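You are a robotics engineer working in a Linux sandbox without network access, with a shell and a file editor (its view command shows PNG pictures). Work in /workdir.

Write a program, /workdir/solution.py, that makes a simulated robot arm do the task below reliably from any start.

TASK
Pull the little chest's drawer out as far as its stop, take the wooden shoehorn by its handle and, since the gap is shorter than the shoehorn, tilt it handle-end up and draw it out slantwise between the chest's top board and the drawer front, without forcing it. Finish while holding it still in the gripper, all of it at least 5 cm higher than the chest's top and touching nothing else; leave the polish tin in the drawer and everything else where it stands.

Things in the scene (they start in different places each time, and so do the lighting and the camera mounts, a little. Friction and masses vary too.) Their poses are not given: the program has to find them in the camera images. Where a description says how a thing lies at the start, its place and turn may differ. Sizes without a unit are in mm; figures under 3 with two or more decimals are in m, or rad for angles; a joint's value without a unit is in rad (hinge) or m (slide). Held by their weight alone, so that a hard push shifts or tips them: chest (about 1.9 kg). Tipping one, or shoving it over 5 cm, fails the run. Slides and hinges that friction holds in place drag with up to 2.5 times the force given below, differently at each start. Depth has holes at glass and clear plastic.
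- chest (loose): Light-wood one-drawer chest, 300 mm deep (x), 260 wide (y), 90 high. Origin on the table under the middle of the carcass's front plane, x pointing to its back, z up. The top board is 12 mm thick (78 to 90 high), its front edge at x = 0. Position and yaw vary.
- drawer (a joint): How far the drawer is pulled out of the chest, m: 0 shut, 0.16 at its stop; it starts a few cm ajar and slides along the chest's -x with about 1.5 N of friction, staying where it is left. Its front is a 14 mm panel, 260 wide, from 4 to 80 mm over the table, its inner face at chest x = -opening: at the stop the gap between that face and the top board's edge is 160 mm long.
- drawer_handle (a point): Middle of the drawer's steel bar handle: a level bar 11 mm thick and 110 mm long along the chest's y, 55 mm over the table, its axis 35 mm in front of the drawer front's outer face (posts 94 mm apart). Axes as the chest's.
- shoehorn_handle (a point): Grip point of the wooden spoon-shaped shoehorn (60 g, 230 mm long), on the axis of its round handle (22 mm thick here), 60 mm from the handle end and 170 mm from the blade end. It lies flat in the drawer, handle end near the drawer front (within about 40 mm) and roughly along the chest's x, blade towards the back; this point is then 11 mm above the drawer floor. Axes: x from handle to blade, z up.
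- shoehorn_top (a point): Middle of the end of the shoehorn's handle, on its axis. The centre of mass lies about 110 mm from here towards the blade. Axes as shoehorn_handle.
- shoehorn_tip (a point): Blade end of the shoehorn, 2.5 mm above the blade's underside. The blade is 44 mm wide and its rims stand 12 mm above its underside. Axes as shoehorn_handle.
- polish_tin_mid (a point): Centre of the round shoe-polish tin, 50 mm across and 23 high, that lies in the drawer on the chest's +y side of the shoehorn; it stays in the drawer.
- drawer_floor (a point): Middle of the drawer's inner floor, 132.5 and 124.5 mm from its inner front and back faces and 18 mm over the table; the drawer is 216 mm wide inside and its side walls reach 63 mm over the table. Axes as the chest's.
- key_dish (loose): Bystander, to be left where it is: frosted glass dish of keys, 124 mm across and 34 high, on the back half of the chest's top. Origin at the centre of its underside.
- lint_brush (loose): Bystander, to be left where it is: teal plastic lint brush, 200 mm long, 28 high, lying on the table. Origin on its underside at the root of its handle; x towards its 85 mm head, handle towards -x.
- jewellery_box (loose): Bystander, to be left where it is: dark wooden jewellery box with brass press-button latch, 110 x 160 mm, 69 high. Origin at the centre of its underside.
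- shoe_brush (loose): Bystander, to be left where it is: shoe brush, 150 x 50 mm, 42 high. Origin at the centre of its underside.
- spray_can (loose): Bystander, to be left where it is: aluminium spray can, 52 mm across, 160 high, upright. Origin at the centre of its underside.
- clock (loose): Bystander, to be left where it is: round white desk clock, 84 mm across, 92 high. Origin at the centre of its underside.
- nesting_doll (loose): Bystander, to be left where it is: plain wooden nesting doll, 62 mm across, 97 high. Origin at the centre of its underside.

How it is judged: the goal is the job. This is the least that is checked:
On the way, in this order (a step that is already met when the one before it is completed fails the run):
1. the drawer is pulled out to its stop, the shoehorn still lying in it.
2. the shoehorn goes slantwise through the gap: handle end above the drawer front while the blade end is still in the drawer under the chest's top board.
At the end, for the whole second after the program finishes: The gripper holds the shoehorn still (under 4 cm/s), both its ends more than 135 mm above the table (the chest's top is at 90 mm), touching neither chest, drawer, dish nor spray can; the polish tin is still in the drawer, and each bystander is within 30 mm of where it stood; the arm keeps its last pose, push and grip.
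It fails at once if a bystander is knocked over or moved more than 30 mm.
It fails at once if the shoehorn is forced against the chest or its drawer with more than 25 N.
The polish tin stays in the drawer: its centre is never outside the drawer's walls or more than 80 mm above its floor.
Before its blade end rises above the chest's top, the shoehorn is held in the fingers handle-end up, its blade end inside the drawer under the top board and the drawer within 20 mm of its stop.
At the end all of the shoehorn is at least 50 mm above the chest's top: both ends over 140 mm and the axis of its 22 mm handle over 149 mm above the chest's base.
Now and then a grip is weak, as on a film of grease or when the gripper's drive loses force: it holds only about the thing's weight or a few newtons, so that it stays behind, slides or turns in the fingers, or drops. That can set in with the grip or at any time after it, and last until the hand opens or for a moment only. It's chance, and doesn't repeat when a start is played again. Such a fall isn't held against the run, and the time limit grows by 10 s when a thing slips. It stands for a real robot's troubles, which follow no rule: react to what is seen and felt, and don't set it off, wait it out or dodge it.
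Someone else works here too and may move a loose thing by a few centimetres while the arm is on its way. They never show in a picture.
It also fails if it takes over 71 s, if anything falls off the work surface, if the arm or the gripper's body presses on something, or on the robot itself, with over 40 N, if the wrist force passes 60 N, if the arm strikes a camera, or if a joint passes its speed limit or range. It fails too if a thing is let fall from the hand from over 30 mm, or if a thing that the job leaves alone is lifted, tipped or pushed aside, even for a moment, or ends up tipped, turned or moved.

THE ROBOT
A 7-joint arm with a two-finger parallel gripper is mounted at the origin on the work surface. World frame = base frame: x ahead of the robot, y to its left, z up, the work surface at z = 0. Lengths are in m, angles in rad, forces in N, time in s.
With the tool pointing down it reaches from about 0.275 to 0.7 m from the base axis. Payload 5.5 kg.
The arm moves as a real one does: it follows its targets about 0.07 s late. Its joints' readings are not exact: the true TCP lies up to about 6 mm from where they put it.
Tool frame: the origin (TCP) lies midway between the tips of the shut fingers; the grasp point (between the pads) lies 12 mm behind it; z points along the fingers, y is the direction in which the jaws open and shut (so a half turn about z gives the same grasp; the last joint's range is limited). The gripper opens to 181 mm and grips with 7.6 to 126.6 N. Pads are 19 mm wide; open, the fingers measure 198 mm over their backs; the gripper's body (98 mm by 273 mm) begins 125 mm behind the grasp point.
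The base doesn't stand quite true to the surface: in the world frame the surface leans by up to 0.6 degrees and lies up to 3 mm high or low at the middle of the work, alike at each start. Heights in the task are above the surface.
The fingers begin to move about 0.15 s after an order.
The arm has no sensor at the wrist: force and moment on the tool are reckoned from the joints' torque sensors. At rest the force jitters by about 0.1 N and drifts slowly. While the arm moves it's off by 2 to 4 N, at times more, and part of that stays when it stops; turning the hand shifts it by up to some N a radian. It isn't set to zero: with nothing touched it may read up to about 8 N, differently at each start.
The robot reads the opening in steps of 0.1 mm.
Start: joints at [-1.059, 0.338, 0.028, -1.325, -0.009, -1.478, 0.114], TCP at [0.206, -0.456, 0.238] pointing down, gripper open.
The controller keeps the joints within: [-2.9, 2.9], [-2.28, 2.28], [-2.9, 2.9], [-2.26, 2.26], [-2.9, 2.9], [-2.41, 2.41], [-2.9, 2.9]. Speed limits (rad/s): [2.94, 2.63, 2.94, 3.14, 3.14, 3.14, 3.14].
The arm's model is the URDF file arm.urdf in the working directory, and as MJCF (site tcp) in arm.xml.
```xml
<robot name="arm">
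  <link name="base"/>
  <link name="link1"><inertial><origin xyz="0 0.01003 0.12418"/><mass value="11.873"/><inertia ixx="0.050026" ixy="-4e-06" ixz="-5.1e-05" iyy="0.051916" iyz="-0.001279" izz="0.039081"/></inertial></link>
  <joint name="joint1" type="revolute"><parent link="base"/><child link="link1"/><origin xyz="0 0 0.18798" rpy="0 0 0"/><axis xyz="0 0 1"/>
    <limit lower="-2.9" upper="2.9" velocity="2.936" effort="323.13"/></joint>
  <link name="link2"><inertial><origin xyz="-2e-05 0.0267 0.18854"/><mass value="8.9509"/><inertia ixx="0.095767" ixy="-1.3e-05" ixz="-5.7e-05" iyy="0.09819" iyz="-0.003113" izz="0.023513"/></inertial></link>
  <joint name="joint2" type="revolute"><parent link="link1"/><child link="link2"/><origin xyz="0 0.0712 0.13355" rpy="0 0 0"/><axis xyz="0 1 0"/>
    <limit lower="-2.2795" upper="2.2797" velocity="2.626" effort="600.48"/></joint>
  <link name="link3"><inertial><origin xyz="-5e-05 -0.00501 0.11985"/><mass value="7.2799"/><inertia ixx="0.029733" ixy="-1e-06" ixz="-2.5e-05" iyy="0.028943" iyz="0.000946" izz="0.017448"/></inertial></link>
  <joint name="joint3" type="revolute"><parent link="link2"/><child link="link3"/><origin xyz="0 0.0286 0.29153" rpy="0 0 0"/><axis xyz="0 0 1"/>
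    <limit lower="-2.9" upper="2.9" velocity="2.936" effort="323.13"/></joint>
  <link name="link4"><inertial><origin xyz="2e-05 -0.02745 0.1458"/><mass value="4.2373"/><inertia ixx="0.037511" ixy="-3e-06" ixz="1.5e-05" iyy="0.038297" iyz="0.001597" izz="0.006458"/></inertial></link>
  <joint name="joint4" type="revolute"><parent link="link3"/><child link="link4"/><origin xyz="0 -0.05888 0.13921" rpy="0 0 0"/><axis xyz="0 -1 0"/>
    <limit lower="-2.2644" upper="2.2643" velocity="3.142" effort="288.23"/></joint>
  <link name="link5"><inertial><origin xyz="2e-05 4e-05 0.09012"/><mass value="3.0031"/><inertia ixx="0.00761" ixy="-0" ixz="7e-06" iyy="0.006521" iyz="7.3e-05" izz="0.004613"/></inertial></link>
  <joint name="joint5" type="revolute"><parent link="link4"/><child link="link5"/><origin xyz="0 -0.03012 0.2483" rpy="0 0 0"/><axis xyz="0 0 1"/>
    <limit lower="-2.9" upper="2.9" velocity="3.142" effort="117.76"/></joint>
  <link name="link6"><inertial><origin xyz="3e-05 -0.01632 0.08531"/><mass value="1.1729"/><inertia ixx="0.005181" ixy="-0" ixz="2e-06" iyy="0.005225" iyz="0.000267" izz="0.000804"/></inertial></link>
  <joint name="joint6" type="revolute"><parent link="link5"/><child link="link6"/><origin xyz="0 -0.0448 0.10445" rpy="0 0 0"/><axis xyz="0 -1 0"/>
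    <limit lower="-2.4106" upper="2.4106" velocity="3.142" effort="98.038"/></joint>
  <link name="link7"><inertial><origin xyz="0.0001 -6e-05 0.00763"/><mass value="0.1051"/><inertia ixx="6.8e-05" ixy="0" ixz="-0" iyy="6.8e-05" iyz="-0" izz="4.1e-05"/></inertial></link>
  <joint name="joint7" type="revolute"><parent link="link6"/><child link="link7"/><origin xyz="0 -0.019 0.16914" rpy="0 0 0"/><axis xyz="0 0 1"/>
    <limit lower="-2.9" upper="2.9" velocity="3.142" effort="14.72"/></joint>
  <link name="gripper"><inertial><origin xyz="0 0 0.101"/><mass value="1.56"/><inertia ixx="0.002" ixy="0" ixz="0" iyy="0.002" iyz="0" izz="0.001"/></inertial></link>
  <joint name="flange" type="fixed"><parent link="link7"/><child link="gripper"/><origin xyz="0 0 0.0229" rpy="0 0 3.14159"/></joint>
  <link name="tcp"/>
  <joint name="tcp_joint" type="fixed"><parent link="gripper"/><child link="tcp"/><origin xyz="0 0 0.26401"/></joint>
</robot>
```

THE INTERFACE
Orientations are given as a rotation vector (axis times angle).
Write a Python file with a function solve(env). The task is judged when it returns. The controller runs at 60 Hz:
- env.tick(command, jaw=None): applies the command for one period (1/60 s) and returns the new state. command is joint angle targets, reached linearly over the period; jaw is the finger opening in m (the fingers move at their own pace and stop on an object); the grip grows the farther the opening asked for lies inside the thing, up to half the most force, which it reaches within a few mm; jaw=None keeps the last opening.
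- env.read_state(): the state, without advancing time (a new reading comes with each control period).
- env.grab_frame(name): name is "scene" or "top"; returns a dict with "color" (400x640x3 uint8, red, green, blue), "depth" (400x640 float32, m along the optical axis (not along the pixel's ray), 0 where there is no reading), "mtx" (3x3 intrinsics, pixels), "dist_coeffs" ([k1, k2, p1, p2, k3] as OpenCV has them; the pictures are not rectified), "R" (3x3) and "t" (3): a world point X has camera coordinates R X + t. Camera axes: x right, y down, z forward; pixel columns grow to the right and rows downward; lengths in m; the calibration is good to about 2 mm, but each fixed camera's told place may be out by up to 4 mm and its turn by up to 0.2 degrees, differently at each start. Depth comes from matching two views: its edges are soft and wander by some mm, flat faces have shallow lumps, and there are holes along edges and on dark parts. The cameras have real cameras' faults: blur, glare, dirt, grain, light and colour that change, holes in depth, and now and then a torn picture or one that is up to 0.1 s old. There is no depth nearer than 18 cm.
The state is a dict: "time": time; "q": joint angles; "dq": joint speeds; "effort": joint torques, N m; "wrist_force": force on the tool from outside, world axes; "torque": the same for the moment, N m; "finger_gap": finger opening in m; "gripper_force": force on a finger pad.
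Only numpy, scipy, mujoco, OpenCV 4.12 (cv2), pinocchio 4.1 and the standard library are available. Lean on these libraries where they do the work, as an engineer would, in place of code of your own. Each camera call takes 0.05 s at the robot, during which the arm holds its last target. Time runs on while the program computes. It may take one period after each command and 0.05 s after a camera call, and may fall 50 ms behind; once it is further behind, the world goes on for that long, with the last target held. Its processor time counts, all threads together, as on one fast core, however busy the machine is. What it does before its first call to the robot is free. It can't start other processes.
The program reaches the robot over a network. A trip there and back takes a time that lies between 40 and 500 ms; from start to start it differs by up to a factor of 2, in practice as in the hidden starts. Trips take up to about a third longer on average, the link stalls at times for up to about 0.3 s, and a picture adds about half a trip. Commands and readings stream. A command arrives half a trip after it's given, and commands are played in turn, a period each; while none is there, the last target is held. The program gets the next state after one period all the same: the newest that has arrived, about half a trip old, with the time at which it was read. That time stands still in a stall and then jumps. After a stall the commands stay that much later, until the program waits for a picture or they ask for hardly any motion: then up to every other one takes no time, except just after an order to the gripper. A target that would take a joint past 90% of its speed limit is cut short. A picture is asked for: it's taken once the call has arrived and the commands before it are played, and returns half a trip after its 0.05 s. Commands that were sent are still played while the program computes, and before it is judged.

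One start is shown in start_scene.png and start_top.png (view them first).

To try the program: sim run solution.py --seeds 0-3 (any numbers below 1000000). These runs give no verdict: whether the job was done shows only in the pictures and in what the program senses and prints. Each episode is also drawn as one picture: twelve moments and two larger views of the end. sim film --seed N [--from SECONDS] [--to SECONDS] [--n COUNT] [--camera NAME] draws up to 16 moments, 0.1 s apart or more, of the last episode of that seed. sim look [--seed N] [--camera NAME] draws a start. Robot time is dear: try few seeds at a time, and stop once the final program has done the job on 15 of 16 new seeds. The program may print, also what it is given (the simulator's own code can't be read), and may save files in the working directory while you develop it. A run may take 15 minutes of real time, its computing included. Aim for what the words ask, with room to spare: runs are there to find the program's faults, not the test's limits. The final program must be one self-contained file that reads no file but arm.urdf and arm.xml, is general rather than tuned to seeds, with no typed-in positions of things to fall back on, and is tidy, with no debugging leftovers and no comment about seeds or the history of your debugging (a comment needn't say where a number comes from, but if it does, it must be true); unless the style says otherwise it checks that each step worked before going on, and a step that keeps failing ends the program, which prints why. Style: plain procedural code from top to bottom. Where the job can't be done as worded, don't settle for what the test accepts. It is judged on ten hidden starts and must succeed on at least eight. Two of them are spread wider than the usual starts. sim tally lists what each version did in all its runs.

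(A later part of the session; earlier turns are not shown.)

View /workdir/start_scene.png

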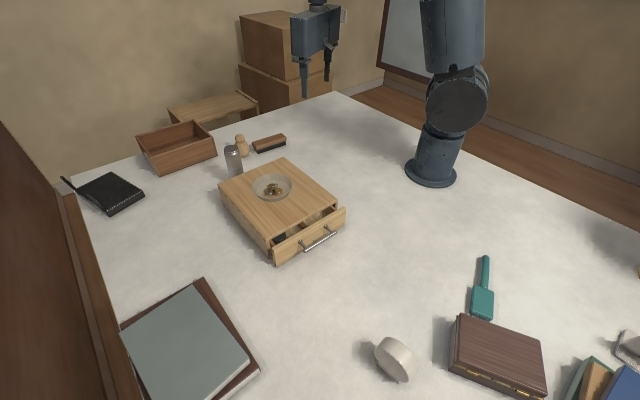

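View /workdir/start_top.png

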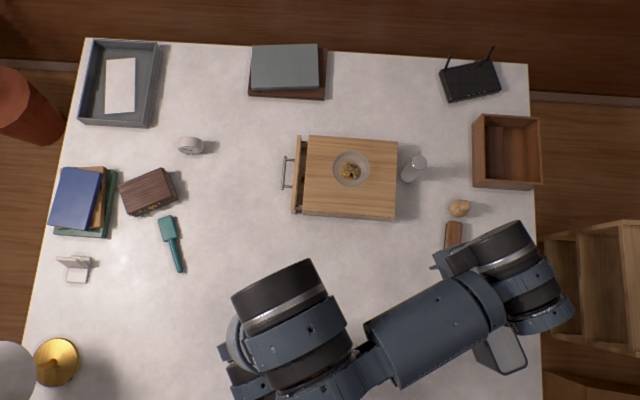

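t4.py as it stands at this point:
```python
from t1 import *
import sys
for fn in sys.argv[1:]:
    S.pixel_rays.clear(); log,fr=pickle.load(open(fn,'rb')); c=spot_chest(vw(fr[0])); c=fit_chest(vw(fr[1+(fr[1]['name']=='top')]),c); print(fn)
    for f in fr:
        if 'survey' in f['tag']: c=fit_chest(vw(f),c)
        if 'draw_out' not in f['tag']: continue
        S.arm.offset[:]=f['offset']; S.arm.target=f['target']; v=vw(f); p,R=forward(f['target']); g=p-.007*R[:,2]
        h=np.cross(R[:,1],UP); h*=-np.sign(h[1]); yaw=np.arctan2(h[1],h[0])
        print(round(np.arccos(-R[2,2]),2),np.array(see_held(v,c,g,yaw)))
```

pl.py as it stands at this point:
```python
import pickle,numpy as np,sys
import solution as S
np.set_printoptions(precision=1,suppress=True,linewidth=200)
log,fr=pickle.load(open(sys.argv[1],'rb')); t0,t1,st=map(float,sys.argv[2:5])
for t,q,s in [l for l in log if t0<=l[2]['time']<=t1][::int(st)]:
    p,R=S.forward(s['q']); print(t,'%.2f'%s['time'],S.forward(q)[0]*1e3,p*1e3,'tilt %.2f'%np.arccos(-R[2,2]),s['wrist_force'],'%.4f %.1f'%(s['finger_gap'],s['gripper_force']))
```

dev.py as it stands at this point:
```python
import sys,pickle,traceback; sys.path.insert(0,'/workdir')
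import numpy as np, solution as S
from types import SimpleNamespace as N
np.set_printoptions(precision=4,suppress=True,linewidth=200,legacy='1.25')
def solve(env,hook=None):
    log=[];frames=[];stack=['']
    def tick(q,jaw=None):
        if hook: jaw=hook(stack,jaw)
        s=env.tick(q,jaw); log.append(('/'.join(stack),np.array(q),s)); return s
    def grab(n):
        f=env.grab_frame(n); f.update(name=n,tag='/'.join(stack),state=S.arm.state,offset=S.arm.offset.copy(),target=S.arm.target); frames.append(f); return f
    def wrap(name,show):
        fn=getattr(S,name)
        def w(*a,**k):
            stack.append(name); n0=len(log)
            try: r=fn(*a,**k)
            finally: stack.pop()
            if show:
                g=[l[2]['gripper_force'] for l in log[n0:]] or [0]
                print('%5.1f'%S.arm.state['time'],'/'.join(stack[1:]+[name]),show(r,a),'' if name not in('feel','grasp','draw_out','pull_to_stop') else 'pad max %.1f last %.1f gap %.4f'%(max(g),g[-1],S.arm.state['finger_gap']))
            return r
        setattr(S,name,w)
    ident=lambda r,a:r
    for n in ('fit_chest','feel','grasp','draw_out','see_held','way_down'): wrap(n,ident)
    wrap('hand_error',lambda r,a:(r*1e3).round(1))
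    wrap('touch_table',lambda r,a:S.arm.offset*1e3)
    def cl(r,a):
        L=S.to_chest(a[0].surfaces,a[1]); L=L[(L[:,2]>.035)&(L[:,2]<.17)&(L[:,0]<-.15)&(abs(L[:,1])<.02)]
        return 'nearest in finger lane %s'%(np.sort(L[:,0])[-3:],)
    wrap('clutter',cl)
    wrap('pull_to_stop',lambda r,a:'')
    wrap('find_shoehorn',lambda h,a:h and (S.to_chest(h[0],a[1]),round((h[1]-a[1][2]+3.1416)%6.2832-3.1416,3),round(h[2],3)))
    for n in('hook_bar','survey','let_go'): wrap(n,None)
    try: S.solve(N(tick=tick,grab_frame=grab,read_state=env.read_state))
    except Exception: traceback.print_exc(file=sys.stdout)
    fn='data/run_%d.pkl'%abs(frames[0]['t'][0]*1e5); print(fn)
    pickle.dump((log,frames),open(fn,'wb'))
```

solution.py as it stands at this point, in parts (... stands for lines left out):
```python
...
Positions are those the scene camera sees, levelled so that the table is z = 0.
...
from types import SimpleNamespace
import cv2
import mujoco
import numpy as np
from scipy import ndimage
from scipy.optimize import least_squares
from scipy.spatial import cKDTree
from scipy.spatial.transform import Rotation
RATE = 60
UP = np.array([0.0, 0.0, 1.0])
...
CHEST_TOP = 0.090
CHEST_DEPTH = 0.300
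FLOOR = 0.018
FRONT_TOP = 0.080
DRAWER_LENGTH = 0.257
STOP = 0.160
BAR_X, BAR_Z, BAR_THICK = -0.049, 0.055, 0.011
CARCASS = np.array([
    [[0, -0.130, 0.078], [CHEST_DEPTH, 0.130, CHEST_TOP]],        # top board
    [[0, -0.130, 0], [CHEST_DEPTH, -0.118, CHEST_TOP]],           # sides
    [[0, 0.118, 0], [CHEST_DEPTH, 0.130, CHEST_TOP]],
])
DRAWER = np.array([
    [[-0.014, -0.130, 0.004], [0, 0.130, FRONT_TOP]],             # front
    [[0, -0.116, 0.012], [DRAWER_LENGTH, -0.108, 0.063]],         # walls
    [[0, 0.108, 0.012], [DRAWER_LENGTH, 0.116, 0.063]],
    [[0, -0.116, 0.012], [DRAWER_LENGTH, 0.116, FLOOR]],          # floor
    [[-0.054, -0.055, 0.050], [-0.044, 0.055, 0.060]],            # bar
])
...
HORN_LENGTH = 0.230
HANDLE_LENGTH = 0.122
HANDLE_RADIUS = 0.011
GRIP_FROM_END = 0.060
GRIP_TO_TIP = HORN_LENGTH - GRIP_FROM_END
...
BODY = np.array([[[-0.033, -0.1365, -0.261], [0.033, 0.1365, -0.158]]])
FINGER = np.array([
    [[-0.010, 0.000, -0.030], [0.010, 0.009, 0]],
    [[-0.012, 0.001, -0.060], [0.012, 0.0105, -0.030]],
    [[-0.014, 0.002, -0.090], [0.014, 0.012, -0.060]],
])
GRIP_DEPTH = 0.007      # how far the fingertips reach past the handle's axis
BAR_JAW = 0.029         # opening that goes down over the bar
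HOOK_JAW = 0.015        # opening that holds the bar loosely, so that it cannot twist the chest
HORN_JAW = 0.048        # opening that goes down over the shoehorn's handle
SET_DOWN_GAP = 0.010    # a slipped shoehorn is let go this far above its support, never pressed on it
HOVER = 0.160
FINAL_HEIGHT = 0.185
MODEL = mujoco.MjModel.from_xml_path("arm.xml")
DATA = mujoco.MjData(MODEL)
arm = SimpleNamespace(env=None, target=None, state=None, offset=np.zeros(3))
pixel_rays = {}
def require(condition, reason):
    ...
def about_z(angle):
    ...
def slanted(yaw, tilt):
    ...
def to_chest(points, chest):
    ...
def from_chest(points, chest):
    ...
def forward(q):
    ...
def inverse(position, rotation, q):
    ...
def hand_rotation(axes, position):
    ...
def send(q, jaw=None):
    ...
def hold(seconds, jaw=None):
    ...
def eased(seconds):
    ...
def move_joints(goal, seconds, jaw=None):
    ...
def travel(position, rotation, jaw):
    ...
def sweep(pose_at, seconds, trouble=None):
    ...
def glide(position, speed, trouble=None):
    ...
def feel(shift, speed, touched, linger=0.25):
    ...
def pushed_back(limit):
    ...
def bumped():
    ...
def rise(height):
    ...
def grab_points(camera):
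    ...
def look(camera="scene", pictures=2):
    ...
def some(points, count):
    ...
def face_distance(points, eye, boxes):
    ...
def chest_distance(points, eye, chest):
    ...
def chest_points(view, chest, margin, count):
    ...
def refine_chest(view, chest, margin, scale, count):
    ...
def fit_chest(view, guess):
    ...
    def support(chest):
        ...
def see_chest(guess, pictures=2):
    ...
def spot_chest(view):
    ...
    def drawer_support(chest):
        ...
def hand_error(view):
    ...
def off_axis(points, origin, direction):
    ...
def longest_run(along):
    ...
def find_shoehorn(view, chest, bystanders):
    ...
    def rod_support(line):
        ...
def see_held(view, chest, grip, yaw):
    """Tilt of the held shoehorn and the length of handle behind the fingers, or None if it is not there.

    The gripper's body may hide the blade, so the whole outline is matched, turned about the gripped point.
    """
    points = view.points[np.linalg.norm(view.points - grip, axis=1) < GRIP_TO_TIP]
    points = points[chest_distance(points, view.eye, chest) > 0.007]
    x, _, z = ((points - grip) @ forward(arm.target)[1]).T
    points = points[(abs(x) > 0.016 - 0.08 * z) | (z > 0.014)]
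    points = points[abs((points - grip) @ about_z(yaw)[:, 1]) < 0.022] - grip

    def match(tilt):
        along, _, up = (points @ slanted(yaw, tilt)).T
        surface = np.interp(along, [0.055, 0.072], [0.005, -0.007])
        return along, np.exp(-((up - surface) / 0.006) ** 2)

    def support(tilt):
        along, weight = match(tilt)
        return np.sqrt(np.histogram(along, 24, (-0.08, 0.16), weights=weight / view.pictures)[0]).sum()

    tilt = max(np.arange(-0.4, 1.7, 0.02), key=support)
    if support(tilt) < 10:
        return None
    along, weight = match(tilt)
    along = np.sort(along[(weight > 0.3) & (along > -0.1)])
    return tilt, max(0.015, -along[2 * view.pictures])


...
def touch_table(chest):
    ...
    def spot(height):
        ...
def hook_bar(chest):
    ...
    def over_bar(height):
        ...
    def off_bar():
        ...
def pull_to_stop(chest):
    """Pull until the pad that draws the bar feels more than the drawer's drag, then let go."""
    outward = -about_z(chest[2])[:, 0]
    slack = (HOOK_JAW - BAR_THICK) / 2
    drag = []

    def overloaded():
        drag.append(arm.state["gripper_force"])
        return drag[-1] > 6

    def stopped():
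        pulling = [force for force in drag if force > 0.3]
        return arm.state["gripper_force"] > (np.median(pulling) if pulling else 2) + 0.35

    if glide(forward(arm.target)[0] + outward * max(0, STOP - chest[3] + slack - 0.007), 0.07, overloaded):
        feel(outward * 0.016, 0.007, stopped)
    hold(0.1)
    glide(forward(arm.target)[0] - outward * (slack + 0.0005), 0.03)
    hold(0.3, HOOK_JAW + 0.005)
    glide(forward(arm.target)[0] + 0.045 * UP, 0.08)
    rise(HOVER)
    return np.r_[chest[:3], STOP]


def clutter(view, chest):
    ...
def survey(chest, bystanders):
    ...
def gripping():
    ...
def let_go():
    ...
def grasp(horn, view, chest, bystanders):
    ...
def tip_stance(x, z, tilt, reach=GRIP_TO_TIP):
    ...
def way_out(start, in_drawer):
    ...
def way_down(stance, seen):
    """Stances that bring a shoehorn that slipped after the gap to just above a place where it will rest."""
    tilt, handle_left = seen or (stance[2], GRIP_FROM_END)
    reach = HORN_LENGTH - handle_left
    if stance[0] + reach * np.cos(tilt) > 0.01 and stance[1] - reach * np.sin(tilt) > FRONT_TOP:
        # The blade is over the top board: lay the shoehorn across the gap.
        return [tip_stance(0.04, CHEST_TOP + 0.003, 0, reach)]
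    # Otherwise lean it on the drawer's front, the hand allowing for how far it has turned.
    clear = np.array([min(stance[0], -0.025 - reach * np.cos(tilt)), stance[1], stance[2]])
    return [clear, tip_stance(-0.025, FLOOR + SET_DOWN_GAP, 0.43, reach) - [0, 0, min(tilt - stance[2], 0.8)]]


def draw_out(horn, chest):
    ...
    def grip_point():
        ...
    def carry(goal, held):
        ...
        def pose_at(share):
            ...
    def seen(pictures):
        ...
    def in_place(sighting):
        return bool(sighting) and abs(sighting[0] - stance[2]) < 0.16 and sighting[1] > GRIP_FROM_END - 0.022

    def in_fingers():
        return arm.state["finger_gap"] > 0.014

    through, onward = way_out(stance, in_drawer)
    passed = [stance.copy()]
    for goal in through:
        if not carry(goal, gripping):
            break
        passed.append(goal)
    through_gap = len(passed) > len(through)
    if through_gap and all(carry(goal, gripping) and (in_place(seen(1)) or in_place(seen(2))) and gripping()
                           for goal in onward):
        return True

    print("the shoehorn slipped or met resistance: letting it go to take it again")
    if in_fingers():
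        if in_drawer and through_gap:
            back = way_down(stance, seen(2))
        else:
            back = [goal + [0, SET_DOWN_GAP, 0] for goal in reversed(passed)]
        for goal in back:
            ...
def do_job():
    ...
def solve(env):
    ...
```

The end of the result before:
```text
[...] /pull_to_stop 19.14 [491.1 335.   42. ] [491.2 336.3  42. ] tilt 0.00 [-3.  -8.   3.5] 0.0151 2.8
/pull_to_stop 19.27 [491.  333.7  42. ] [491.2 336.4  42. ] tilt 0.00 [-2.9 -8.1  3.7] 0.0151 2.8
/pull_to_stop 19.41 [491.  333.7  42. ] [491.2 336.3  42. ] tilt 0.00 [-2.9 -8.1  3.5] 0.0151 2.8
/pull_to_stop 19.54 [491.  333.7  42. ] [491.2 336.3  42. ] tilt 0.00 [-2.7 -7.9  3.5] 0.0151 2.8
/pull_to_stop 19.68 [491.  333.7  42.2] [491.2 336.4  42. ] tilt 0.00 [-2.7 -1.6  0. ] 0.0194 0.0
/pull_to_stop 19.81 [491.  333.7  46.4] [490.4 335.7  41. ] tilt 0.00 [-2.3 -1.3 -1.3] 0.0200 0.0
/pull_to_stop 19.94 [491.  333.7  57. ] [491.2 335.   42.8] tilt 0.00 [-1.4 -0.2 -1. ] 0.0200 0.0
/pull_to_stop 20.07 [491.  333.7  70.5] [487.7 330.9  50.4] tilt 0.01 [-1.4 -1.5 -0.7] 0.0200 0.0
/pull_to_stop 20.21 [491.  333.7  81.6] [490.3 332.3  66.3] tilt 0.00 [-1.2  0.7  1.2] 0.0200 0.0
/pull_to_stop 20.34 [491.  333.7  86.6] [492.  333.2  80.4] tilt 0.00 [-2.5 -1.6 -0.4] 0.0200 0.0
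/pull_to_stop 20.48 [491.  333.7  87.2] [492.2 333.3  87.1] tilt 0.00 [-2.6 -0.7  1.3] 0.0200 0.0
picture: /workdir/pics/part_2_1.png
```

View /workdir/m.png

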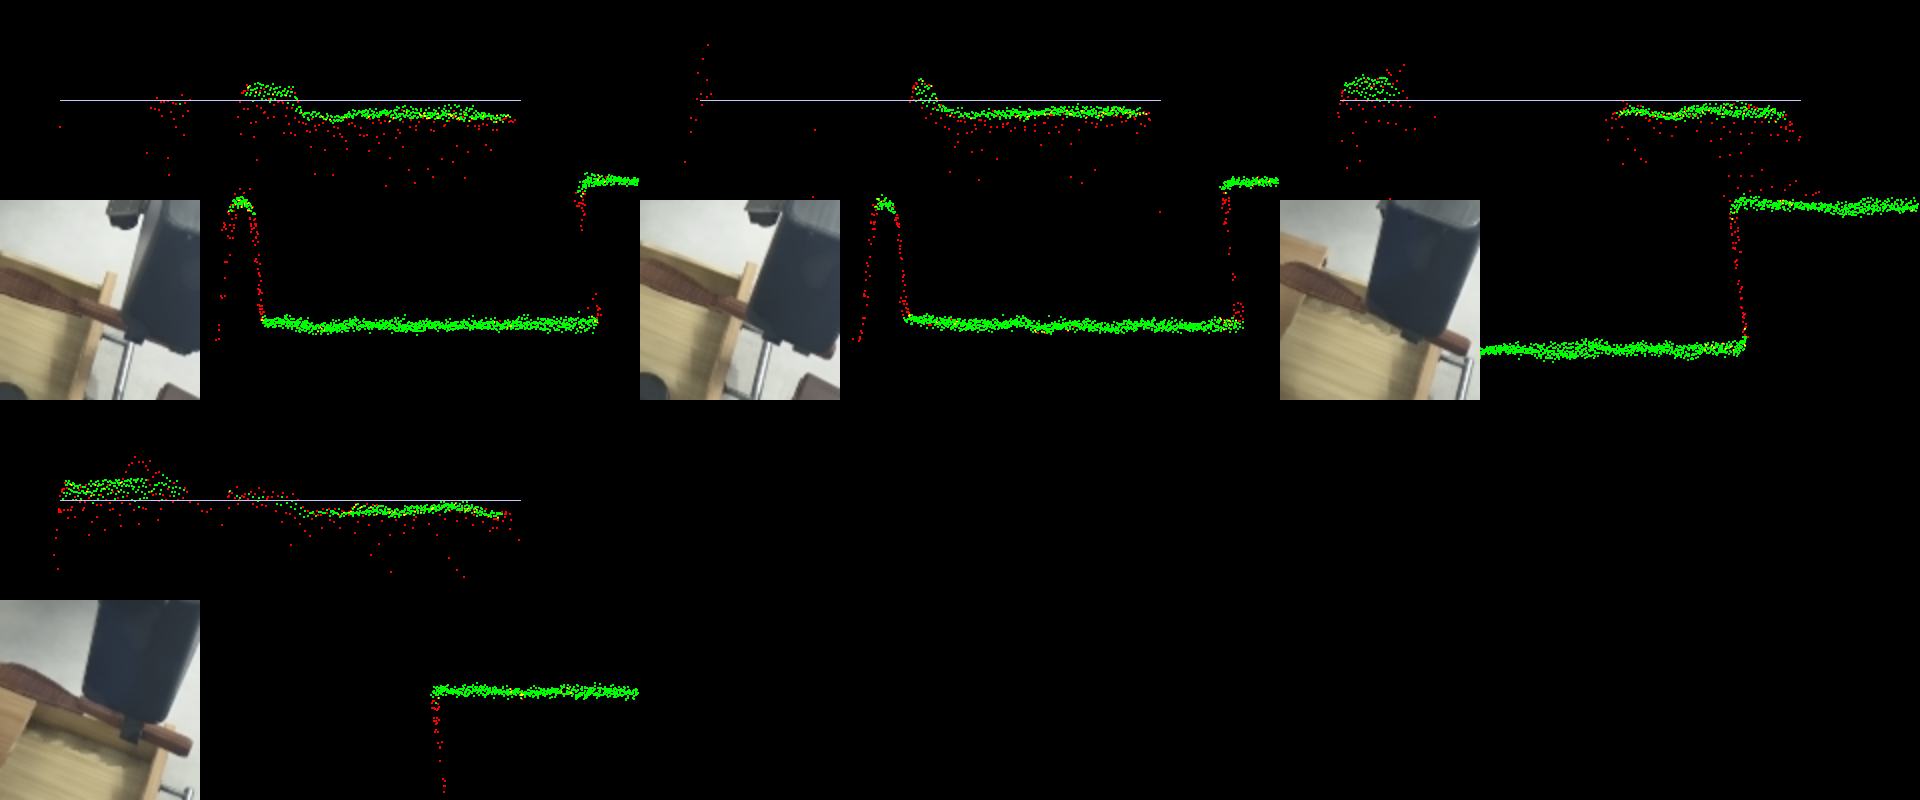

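```bash
cd /workdir; python3 - <<'E'
s=open('solution.py').read()
def rep(a,b):
    global s
    assert s.count(a)==1,(a,s.count(a)); s=s.replace(a,b)
rep('''"""Tilt of the held shoehorn and the length of handle behind the fingers, or None if it is not there.

    The gripper's body may hide the blade, so the whole outline is matched, turned about the gripped point.
''','''"""Tilt of the held shoehorn and its reach from the fingers to the tip, or None if it is not there.

    The gripper's body may hide either end, so the whole outline is matched, turned about the gripped
    point, and the reach is taken to be as gripped unless it is seen to be longer.
''')
rep("axis=1) < GRIP_TO_TIP]","axis=1) < HORN_LENGTH]")
rep('''    along = np.sort(along[(weight > 0.3) & (along > -0.1)])
    return tilt, max(0.015, -along[2 * view.pictures])
''','''    return tilt, max(GRIP_TO_TIP, longest_run(along[weight > 0.3])[1])
''')
rep('''    tilt, handle_left = seen or (stance[2], GRIP_FROM_END)
    reach = HORN_LENGTH - handle_left
''','''    tilt, reach = seen or (stance[2], GRIP_TO_TIP)
''')
rep("sighting[1] > GRIP_FROM_END - 0.022","sighting[1] < GRIP_TO_TIP + 0.025")
rep('''            back = [goal + [0, SET_DOWN_GAP, 0] for goal in reversed(passed)]
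''','''            back = [np.array([x, min(z + SET_DOWN_GAP, stance[1]), dip]) for x, z, dip in reversed(passed)]
''')
rep('''outward * (slack + 0.0005), 0.03)
    hold(0.3, HOOK_JAW + 0.005)
    glide(forward(arm.target)[0] + 0.045 * UP, 0.08)''','''outward * slack, 0.03)
    hold(0.3, HOOK_JAW + 0.007)
    glide(forward(arm.target)[0] + 0.03 * UP, 0.05)''')
open('solution.py','w').write(s)
s=open('dev.py').read()
s=s.replace("""        if hook: jaw=hook(stack,jaw)
        s=env.tick(q,jaw);""","""        fake=False
        if hook: jaw,fake=hook(stack,jaw)
        s=env.tick(q,jaw)
        if fake and s['finger_gap']>.017: s=dict(s,gripper_force=63.)
       """).replace("\n        log.append","\n        log.append")
s+='''
def inject(onset,width,fake,dur=99):
    st={}
    def hook(stack,jaw):
        t=S.arm.state['time']
        if 'draw_out' in stack and 'over' not in st:
            st.setdefault('t0',t)
            if 'let_go' in stack: st['over']=1
            elif t-st['t0']>onset+dur: return .008,fake
            elif t-st['t0']>onset:
                if 'said' not in st: st['said']=print('%5.1f INJECT'%t,onset,width,fake,dur)
                return width,fake
        return jaw,False
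    return lambda env: solve(env,hook)
'''
open('dev.py','w').write(s)
E
python3 t4.py data/run* | tr '\n' ' '; mk(){ echo "import sys; sys.path.insert(0,'/workdir')
import dev; solve=dev.inject($2)" > $1; }; mk i1.py 1.5,.0219,True; mk i2.py 5.6,.0219,True; mk i3.py 2.9,.03,False
sim run i1.py --seeds 5 > o1 & sim run i2.py --seeds 6 > o2 & sim run i3.py --seeds 8 >o3; wait; cat o1 o2 o3 | grep -v 'touch_table/\|hook_bar'
```

```text
data/run_10257.pkl 0.0 [0.02 0.17] 0.0 [0.   0.17] 0.0 [0.02 0.17] data/run_11793.pkl 0.0 [0.04 0.17] 0.0 [0.02 0.17] 0.0 [0.   0.17] data/run_12293.pkl 0.0 [0.02 0.17] 0.0 [0.   0.17] 0.0 [0.   0.17] data/run_4743.pkl 0.41 [0.6   0.178] 0.41 [0.6  0.17] 0.41 [0.58   0.1731] 0.0 [0.   0.17] 0.0 [0.   0.17] 0.0 [0.   0.17] data/run_6547.pkl 0.0 [0.   0.17] 0.0 [0.   0.17] 0.0 [0.02 0.17] 0.0 [0.   0.17] 0.0 [0.02 0.17] 0.0 [0.   0.17] 0.0 [0.   0.17] 0.0 [-0.02  0.17] data/run_8070.pkl 0.0 [0.   0.17] 0.0 [0.02 0.17] 0.0 [0.   0.17] seed 5: ran (50.68 s, 0.88 s of it while the program computed)
  peaks (forces smoothed over 0.04 s; joint_speed as a share of its limit): {'wrist_N': 17.27, 'joint_speed': 0.65}
  printed:
      1.3 fit_chest [0.4604 0.1375 4.7073 0.0231] 
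      1.3 clutter nearest in finger lane [-0.3486 -0.3439 -0.3394] 
     10.7 touch_table [ 4.8492  2.176  -0.7055] 
     19.2 pull_to_stop/feel [0.4625 0.3485 0.043 ] pad max 2.9 last 2.8 gap 0.0150
     21.6 pull_to_stop  pad max 2.9 last 0.0 gap 0.0220
     24.1 survey/fit_chest [0.4592 0.1391 4.7134 0.1616] 
     24.1 survey/hand_error [ 1.5 -1.4  4. ] 
     24.1 survey/find_shoehorn (array([-0.0908, -0.0337,  0.029 ]), -0.068, 0) 
     25.7 grasp/find_shoehorn (array([-0.0897, -0.0341,  0.029 ]), -0.056, 0) 
     28.4 grasp/feel None pad max 0.0 last 0.0 gap 0.0480
     28.9 grasp True pad max 63.6 last 63.2 gap 0.0208
     30.5 INJECT 1.5 0.0219 True 99
     32.9 draw_out/see_held (0.6600000000000009, 0.17) 
     33.6 draw_out/see_held (0.6600000000000009, 0.17) 
    the shoehorn slipped or met resistance: letting it go to take it again
     34.3 draw_out/see_held (0.6600000000000009, 0.17) 
     34.3 draw_out/way_down [array([-0.2 ,  0.13,  0.  ]), array([-0.1749,  0.1089, -0.23  ])] 
     37.0 draw_out False pad max 63.2 last 0.0 gap 0.0360
     39.0 survey/fit_chest [0.4594 0.1387 4.7135 0.1618] 
     39.0 survey/hand_error [0.1 0.2 4.2] 
     39.0 survey/find_shoehorn (array([-0.1489, -0.0248,  0.0863]), -0.075, 0.353) 
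     40.7 grasp/find_shoehorn (array([-0.1487, -0.0249,  0.0862]), -0.092, 0.34) 
     43.0 grasp/feel None pad max 0.0 last 0.0 gap 0.0480
     43.6 grasp True pad max 63.3 last 62.9 gap 0.0209
     46.7 draw_out/see_held (3.3306690738754696e-16, 0.17) 
     48.1 draw_out/see_held (3.3306690738754696e-16, 0.17) 
     49.2 draw_out/see_held (3.3306690738754696e-16, 0.17) 
     49.2 draw_out True pad max 62.9 last 62.9 gap 0.0209
    done: the shoehorn is out and held
    data/run_4413.pkl
seed 5 drawn, picture: /workdir/pics/film_15_5.png
1 run
seed 6: ran (46.76 s, 0.87 s of it while the program computed)
  peaks (forces smoothed over 0.04 s; joint_speed as a share of its limit): {'wrist_N': 8.48, 'joint_speed': 0.65}
  printed:
      1.0 fit_chest [0.636  0.1277 4.6833 0.0376] 
      1.0 clutter nearest in finger lane [-0.2746 -0.2739 -0.2735] 
      9.7 touch_table [-2.0436 -3.2237 -2.8536] 
     17.9 pull_to_stop/feel [0.6417 0.339  0.043 ] pad max 2.7 last 2.7 gap 0.0150
     20.1 pull_to_stop  pad max 3.7 last 0.0 gap 0.0220
     22.6 survey/fit_chest [0.6358 0.1284 4.6841 0.1616] 
     22.6 survey/hand_error [ 1.3 -1.3  2.7] 
     22.6 survey/find_shoehorn (array([-0.0775, -0.0551,  0.029 ]), 0.038, 0) 
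     24.3 grasp/find_shoehorn (array([-0.077, -0.055,  0.029]), 0.031, 0) 
     27.0 grasp/feel None pad max 0.0 last 0.0 gap 0.0480
     27.5 grasp True pad max 63.5 last 63.2 gap 0.0209
     31.4 draw_out/see_held (3.3306690738754696e-16, 0.17) 
     32.7 draw_out/see_held (0.04000000000000037, 0.17) 
     33.1 INJECT 5.6 0.0219 True 99
     33.8 draw_out/see_held (0.5400000000000008, 0.17) 
     34.3 draw_out/see_held (0.5400000000000008, 0.17) 
    the shoehorn slipped or met resistance: letting it go to take it again
     34.8 draw_out/see_held (0.5400000000000008, 0.17) 
     34.8 draw_out/way_down [array([-0.13 ,  0.104,  0.   ])] 
     37.5 draw_out False pad max 63.2 last 0.0 gap 0.0360
     38.9 survey/fit_chest [0.6358 0.1291 4.6819 0.1611] 
     38.9 survey/hand_error [ 0.3 -1.6  3.6] 
     38.9 survey/find_shoehorn (array([-0.1292, -0.0554,  0.0941]), 0.028, -0.05) 
     40.3 grasp/find_shoehorn (array([-0.1295, -0.0529,  0.0922]), 0.073, -0.013) 
     42.5 grasp/feel None pad max 0.0 last 0.0 gap 0.0480
     43.1 grasp True pad max 63.8 last 63.3 gap 0.0208
     44.3 draw_out/see_held (0.02000000000000035, 0.17) 
     45.4 draw_out/see_held (0.02000000000000035, 0.17) 
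     45.4 draw_out True pad max 63.3 last 63.3 gap 0.0208
    done: the shoehorn is out and held
    data/run_10216.pkl
seed 6 drawn, picture: /workdir/pics/film_16_6.png
1 run
seed 8: ran (47.62 s, 0.81 s of it while the program computed)
  peaks (forces smoothed over 0.04 s; joint_speed as a share of its limit): {'wrist_N': 15.95, 'joint_speed': 0.67}
  printed:
      1.0 fit_chest [0.5352 0.0115 5.0081 0.0392] 
      1.0 clutter nearest in finger lane [-0.4244 -0.4241 -0.4229] 
     10.2 touch_table [-1.4213  2.253  -1.2329] 
     18.6 pull_to_stop/feel [0.4739 0.2159 0.043 ] pad max 2.9 last 2.2 gap 0.0150
     21.0 pull_to_stop  pad max 2.9 last 0.0 gap 0.0220
     23.3 survey/fit_chest [0.5343 0.0147 5.008  0.1612] 
     23.3 survey/hand_error [ 2.4 -0.8  2.2] 
     23.3 survey/find_shoehorn (array([-0.0774, -0.0326,  0.029 ]), -0.039, 0) 
     24.7 grasp/find_shoehorn (array([-0.0772, -0.0329,  0.029 ]), -0.042, 0) 
     27.6 grasp/feel None pad max 0.0 last 0.0 gap 0.0480
     28.1 grasp True pad max 63.7 last 63.3 gap 0.0208
     31.0 INJECT 2.9 0.03 False 99
    the shoehorn slipped or met resistance: letting it go to take it again
     31.8 draw_out/see_held (0.6000000000000009, 0.1804527517106884) 
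     31.8 draw_out/way_down [array([-0.1961,  0.1303,  0.0693]), array([-0.1844,  0.1132, -0.1007])] 
     34.4 draw_out False pad max 63.3 last 0.0 gap 0.0360
     36.0 survey/fit_chest [0.534  0.0147 5.0087 0.1608] 
     36.0 survey/hand_error [-0.4  0.1  2.5] 
     36.0 survey/find_shoehorn (array([-0.1232, -0.0156,  0.0787]), -0.163, 0.301) 
     37.6 grasp/find_shoehorn (array([-0.1224, -0.0156,  0.0784]), -0.161, 0.307) 
     40.0 grasp/feel None pad max 0.0 last 0.0 gap 0.0480
     40.6 grasp True pad max 63.7 last 63.3 gap 0.0208
     43.8 draw_out/see_held (0.02000000000000035, 0.17) 
     45.1 draw_out/see_held (3.3306690738754696e-16, 0.17) 
     46.2 draw_out/see_held (3.3306690738754696e-16, 0.17) 
     46.2 draw_out True pad max 63.3 last 63.3 gap 0.0208
    done: the shoehorn is out and held
    data/run_11895.pkl
seed 8 drawn, picture: /workdir/pics/film_17_8.png
1 run
```

View /workdir/pics/film_16_6.png

```bash
cd /workdir; python3 pl.py data/run_4413.pkl 34.2 37 8;python3 pl.py data/run_11895.pkl 31 34.4 8;python3 pl.py data/run_10216.pkl 17.6 19.6 6; sim film --seed 5 --from 29 --to 46 --n 16
```

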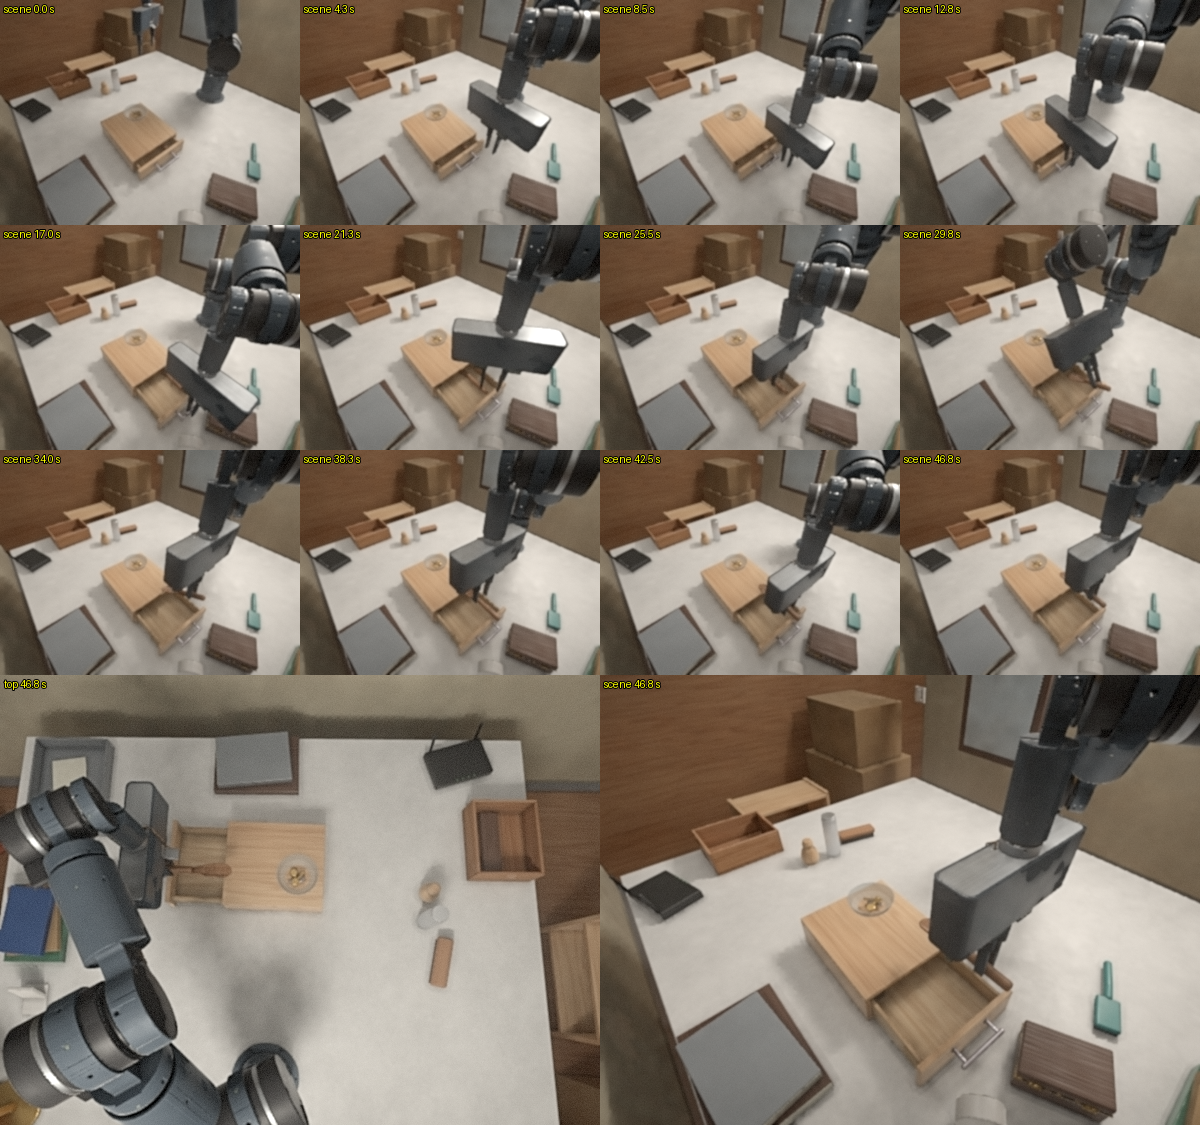

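```text
/draw_out 34.26 [433.1 343.3 122.3] [433.4 343.7 122.6] tilt 0.00 [ 2.  -9.3 -0.5] 0.0220 63.0
/draw_out 34.39 [433.1 343.3 122.3] [433.4 343.7 122.8] tilt 0.00 [ 2.  -9.3 -0.5] 0.0220 63.0
/draw_out 34.52 [433.1 343.3 122.3] [433.4 343.7 122.7] tilt 0.00 [ 1.8 -9.2 -0.8] 0.0220 63.0
/draw_out 34.66 [433.1 343.2 122.2] [433.4 343.7 122.8] tilt 0.00 [ 2.  -9.2 -0.7] 0.0220 63.0
/draw_out 34.79 [432.9 340.8 120.3] [433.4 343.7 122.7] tilt 0.00 [ 1.7 -9.1 -0.8] 0.0220 63.0
/draw_out 34.92 [432.5 334.3 115.1] [433.7 342.4 123.9] tilt 0.01 [ 2.2 -9.8 -0.5] 0.0220 63.0
/draw_out 35.06 [431.9 325.8 108.4] [434.7 338.3 124. ] tilt 0.04 [ 0.2 -8.8  0.9] 0.0220 63.0
/draw_out 35.19 [431.4 319.2 103.3] [433.4 330.8 115.7] tilt 0.11 [ 1.3 -9.3 -0.5] 0.0220 63.0
/draw_out 35.33 [431.3 316.8 101.4] [432.  323.5 107. ] tilt 0.18 [ 0.7 -7.5 -0.3] 0.0220 63.0
/draw_out/let_go 35.46 [431.3 316.7 101.3] [430.9 319.  101.2] tilt 0.22 [ 1.5 -6.   0.1] 0.0220 2.0
/draw_out/let_go 35.59 [431.3 316.7 101.3] [430.7 317.4 100.4] tilt 0.23 [ 0.9 -6.8  0.3] 0.0220 2.0
/draw_out/let_go 35.73 [431.3 316.7 101.3] [430.7 317.4 100.4] tilt 0.23 [ 1.2 -6.9  1.3] 0.0280 0.0
/draw_out/let_go 35.86 [431.3 316.7 101.3] [430.8 317.4 100.5] tilt 0.23 [ 1.  -6.6  0.5] 0.0355 0.0
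/draw_out/let_go 35.99 [431.3 317.  102.5] [431.  317.6 101.2] tilt 0.23 [ 1.3 -6.5  0.3] 0.0360 0.0
/draw_out/let_go 36.12 [431.4 318.6 109.5] [431.  317.7 101.5] tilt 0.23 [ 2.  -5.6  0.2] 0.0360 0.0
/draw_out/let_go 36.26 [431.6 321.4 121.6] [430.  316.3 104.3] tilt 0.23 [ 1.3 -6.3 -1.3] 0.0360 0.0
/draw_out/let_go 36.39 [431.8 324.2 133.4] [432.2 318.1 115.2] tilt 0.23 [ 0.7 -8.5 -0.5] 0.0360 0.0
/draw_out/let_go 36.52 [431.9 325.6 139.5] [434.3 320.7 128.9] tilt 0.23 [  2. -10.  -1.] 0.0360 0.0
/draw_out/let_go 36.66 [431.9 325.8 140.4] [434.6 323.7 138.6] tilt 0.23 [ 1.8 -6.8  0.2] 0.0360 0.0
/draw_out/let_go 36.78 [431.9 325.8 147.5] [433.2 325.3 141. ] tilt 0.23 [ 1.  -8.2 -0.2] 0.0360 0.0
/draw_out/let_go 36.92 [431.9 325.8 157.9] [431.6 324.6 142.1] tilt 0.23 [ 1.2 -8.8 -1.6] 0.0360 0.0
/draw_out 31.01 [447.4 190.  122.9] [451.8 184.1 124.8] tilt 0.32 [7.3 7.7 1.7] 0.0208 63.3
/draw_out 31.14 [446.3 194.4 122.3] [450.  190.3 124.9] tilt 0.22 [7.2 8.3 2.4] 0.0208 63.3
/draw_out 31.27 [445.7 196.5 122.1] [448.1 196.1 124.5] tilt 0.13 [8.1 8.3 3.5] 0.0260 0.0
/draw_out 31.78 [445.7 196.5 122.1] [446.4 196.7 123.2] tilt 0.07 [ 9.  10.3  2.9] 0.0300 0.0
/draw_out 31.92 [445.7 196.5 122.1] [446.3 196.5 123. ] tilt 0.07 [8.7 9.8 2.8] 0.0300 0.0
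/draw_out 32.05 [445.7 196.5 122.1] [446.1 196.3 122.6] tilt 0.07 [ 8.5 10.1  2.9] 0.0300 0.0
/draw_out 32.18 [445.7 196.4 122. ] [445.9 196.1 122.2] tilt 0.07 [ 8.4 10.5  2.4] 0.0300 0.0
/draw_out 32.31 [446.2 194.5 119.3] [446.1 195.8 122.1] tilt 0.07 [ 8.  10.2  2.6] 0.0300 0.0
/draw_out 32.45 [447.3 190.3 113.5] [448.3 191.2 120.4] tilt 0.05 [7.2 8.  2.4] 0.0300 0.0
/draw_out 32.58 [448.4 186.2 107.8] [449.1 187.5 115.1] tilt 0.01 [8.  9.8 2.5] 0.0300 0.0
/draw_out 32.72 [448.9 184.2 105.2] [449.  184.6 108.5] tilt 0.07 [7.4 9.7 3.5] 0.0300 0.0
/draw_out/let_go 32.85 [448.9 184.1 105. ] [448.5 183.4 104.3] tilt 0.10 [7.8 8.9 0.9] 0.0300 0.0
/draw_out/let_go 32.98 [448.9 184.1 105. ] [448.7 183.3 104. ] tilt 0.10 [7.5 9.2 2.2] 0.0300 0.0
/draw_out/let_go 33.12 [448.9 184.1 105. ] [448.7 183.3 104. ] tilt 0.10 [7.5 9.3 2. ] 0.0349 0.0
/draw_out/let_go 33.25 [448.9 184.1 105. ] [448.7 183.2 104. ] tilt 0.10 [7.7 9.  1.9] 0.0359 0.0
/draw_out/let_go 33.38 [448.9 184.2 105.8] [448.7 183.2 104. ] tilt 0.10 [7.5 9.3 1.8] 0.0360 0.0
/draw_out/let_go 33.52 [448.8 184.8 112.1] [448.7 183.3 104. ] tilt 0.10 [7.4 9.2 1.7] 0.0360 0.0
/draw_out/let_go 33.65 [448.5 186.  124.1] [445.9 182.  107.3] tilt 0.10 [ 6.8  8.5 -0.1] 0.0360 0.0
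/draw_out/let_go 33.78 [448.1 187.2 136.5] [447.6 183.8 121. ] tilt 0.10 [8.7 8.9 1.6] 0.0360 0.0
/draw_out/let_go 33.92 [448.  187.9 143.7] [449.6 185.9 136.1] tilt 0.10 [8.6 9.3 2. ] 0.0360 0.0
/draw_out/let_go 34.05 [447.9 188.  144.8] [449.1 187.7 144.3] tilt 0.10 [7.6 9.8 1.7] 0.0360 0.0
/draw_out/let_go 34.18 [447.9 188.  150. ] [448.4 187.9 145.5] tilt 0.10 [7.8 9.5 1. ] 0.0360 0.0
/draw_out/let_go 34.32 [447.9 188.  158.1] [446.8 187.1 147.7] tilt 0.10 [ 7.7 11.   1. ] 0.0360 0.0
/pull_to_stop/feel 17.61 [638.7 336.3  40.2] [638.7 334.8  40.2] tilt 0.00 [-7.   0.3  1.1] 0.0150 1.1
/pull_to_stop/feel 17.71 [638.7 336.9  40.2] [638.7 335.6  40.1] tilt 0.00 [-6.5  0.4  0.9] 0.0150 1.1
/pull_to_stop/feel 17.81 [638.7 337.6  40.2] [638.7 336.1  40.2] tilt 0.00 [-7.4 -0.3  0.5] 0.0150 1.2
/pull_to_stop 17.91 [638.7 336.1  40.2] [638.8 336.1  40.2] tilt 0.00 [-7.1 -3.6  1.9] 0.0150 3.1
/pull_to_stop 18.01 [638.7 336.1  40.2] [638.8 336.3  40.1] tilt 0.00 [-7.3 -4.7  1.9] 0.0151 3.4
/pull_to_stop 18.11 [638.7 335.6  40.2] [638.9 336.6  40.1] tilt 0.00 [-7.1 -3.3  2.7] 0.0151 2.7
/pull_to_stop 18.21 [638.7 334.5  40.2] [638.9 336.6  40.2] tilt 0.00 [-7.1 -3.1  2.8] 0.0150 2.6
/pull_to_stop 18.31 [638.7 334.1  40.2] [638.9 336.6  40.1] tilt 0.00 [-7.1 -3.   3.1] 0.0150 2.6
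/pull_to_stop 18.41 [638.7 334.1  40.2] [638.5 336.5  39.4] tilt 0.00 [-6.   2.   1.5] 0.0150 0.5
/pull_to_stop 18.51 [638.7 334.1  40.2] [637.5 336.   37.9] tilt 0.00 [-6.7  2.6  0.1] 0.0150 0.0
/pull_to_stop 18.61 [638.7 334.1  40.2] [637.3 335.8  38.3] tilt 0.00 [-6.8  2.9  0.4] 0.0192 0.0
/pull_to_stop 18.71 [638.7 334.1  40.6] [637.8 335.7  39.5] tilt 0.00 [-5.9  2.5  0.3] 0.0216 0.0
/pull_to_stop 18.81 [638.7 334.1  42.8] [638.3 335.   40.2] tilt 0.00 [-6.6  1.7 -0.1] 0.0220 0.0
/pull_to_stop 18.91 [638.7 334.1  47.4] [638.8 334.5  40.8] tilt 0.00 [-6.3  2.2 -0.9] 0.0220 0.0
/pull_to_stop 19.01 [638.7 334.1  53.5] [637.2 333.2  42.1] tilt 0.00 [-7.3  2.5 -1.4] 0.0220 0.0
/pull_to_stop 19.11 [638.7 334.1  60. ] [636.5 332.4  47.5] tilt 0.01 [-5.5  2.4 -0.3] 0.0220 0.0
/pull_to_stop 19.21 [638.7 334.1  65.5] [638.2 333.3  55.9] tilt 0.00 [-5.4  3.3  0.3] 0.0220 0.0
/pull_to_stop 19.31 [638.7 334.1  68.9] [639.  333.6  63.2] tilt 0.00 [-5.2  3.6  1.2] 0.0220 0.0
/pull_to_stop 19.41 [638.7 334.1  70.1] [639.3 333.6  68. ] tilt 0.00 [-5.9  2.6  1.5] 0.0220 0.0
/pull_to_stop 19.51 [638.7 334.1  70.3] [639.3 333.6  70.1] tilt 0.00 [-6.4  2.2  0.3] 0.0220 0.0
picture: /workdir/pics/part_3_5.png
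```

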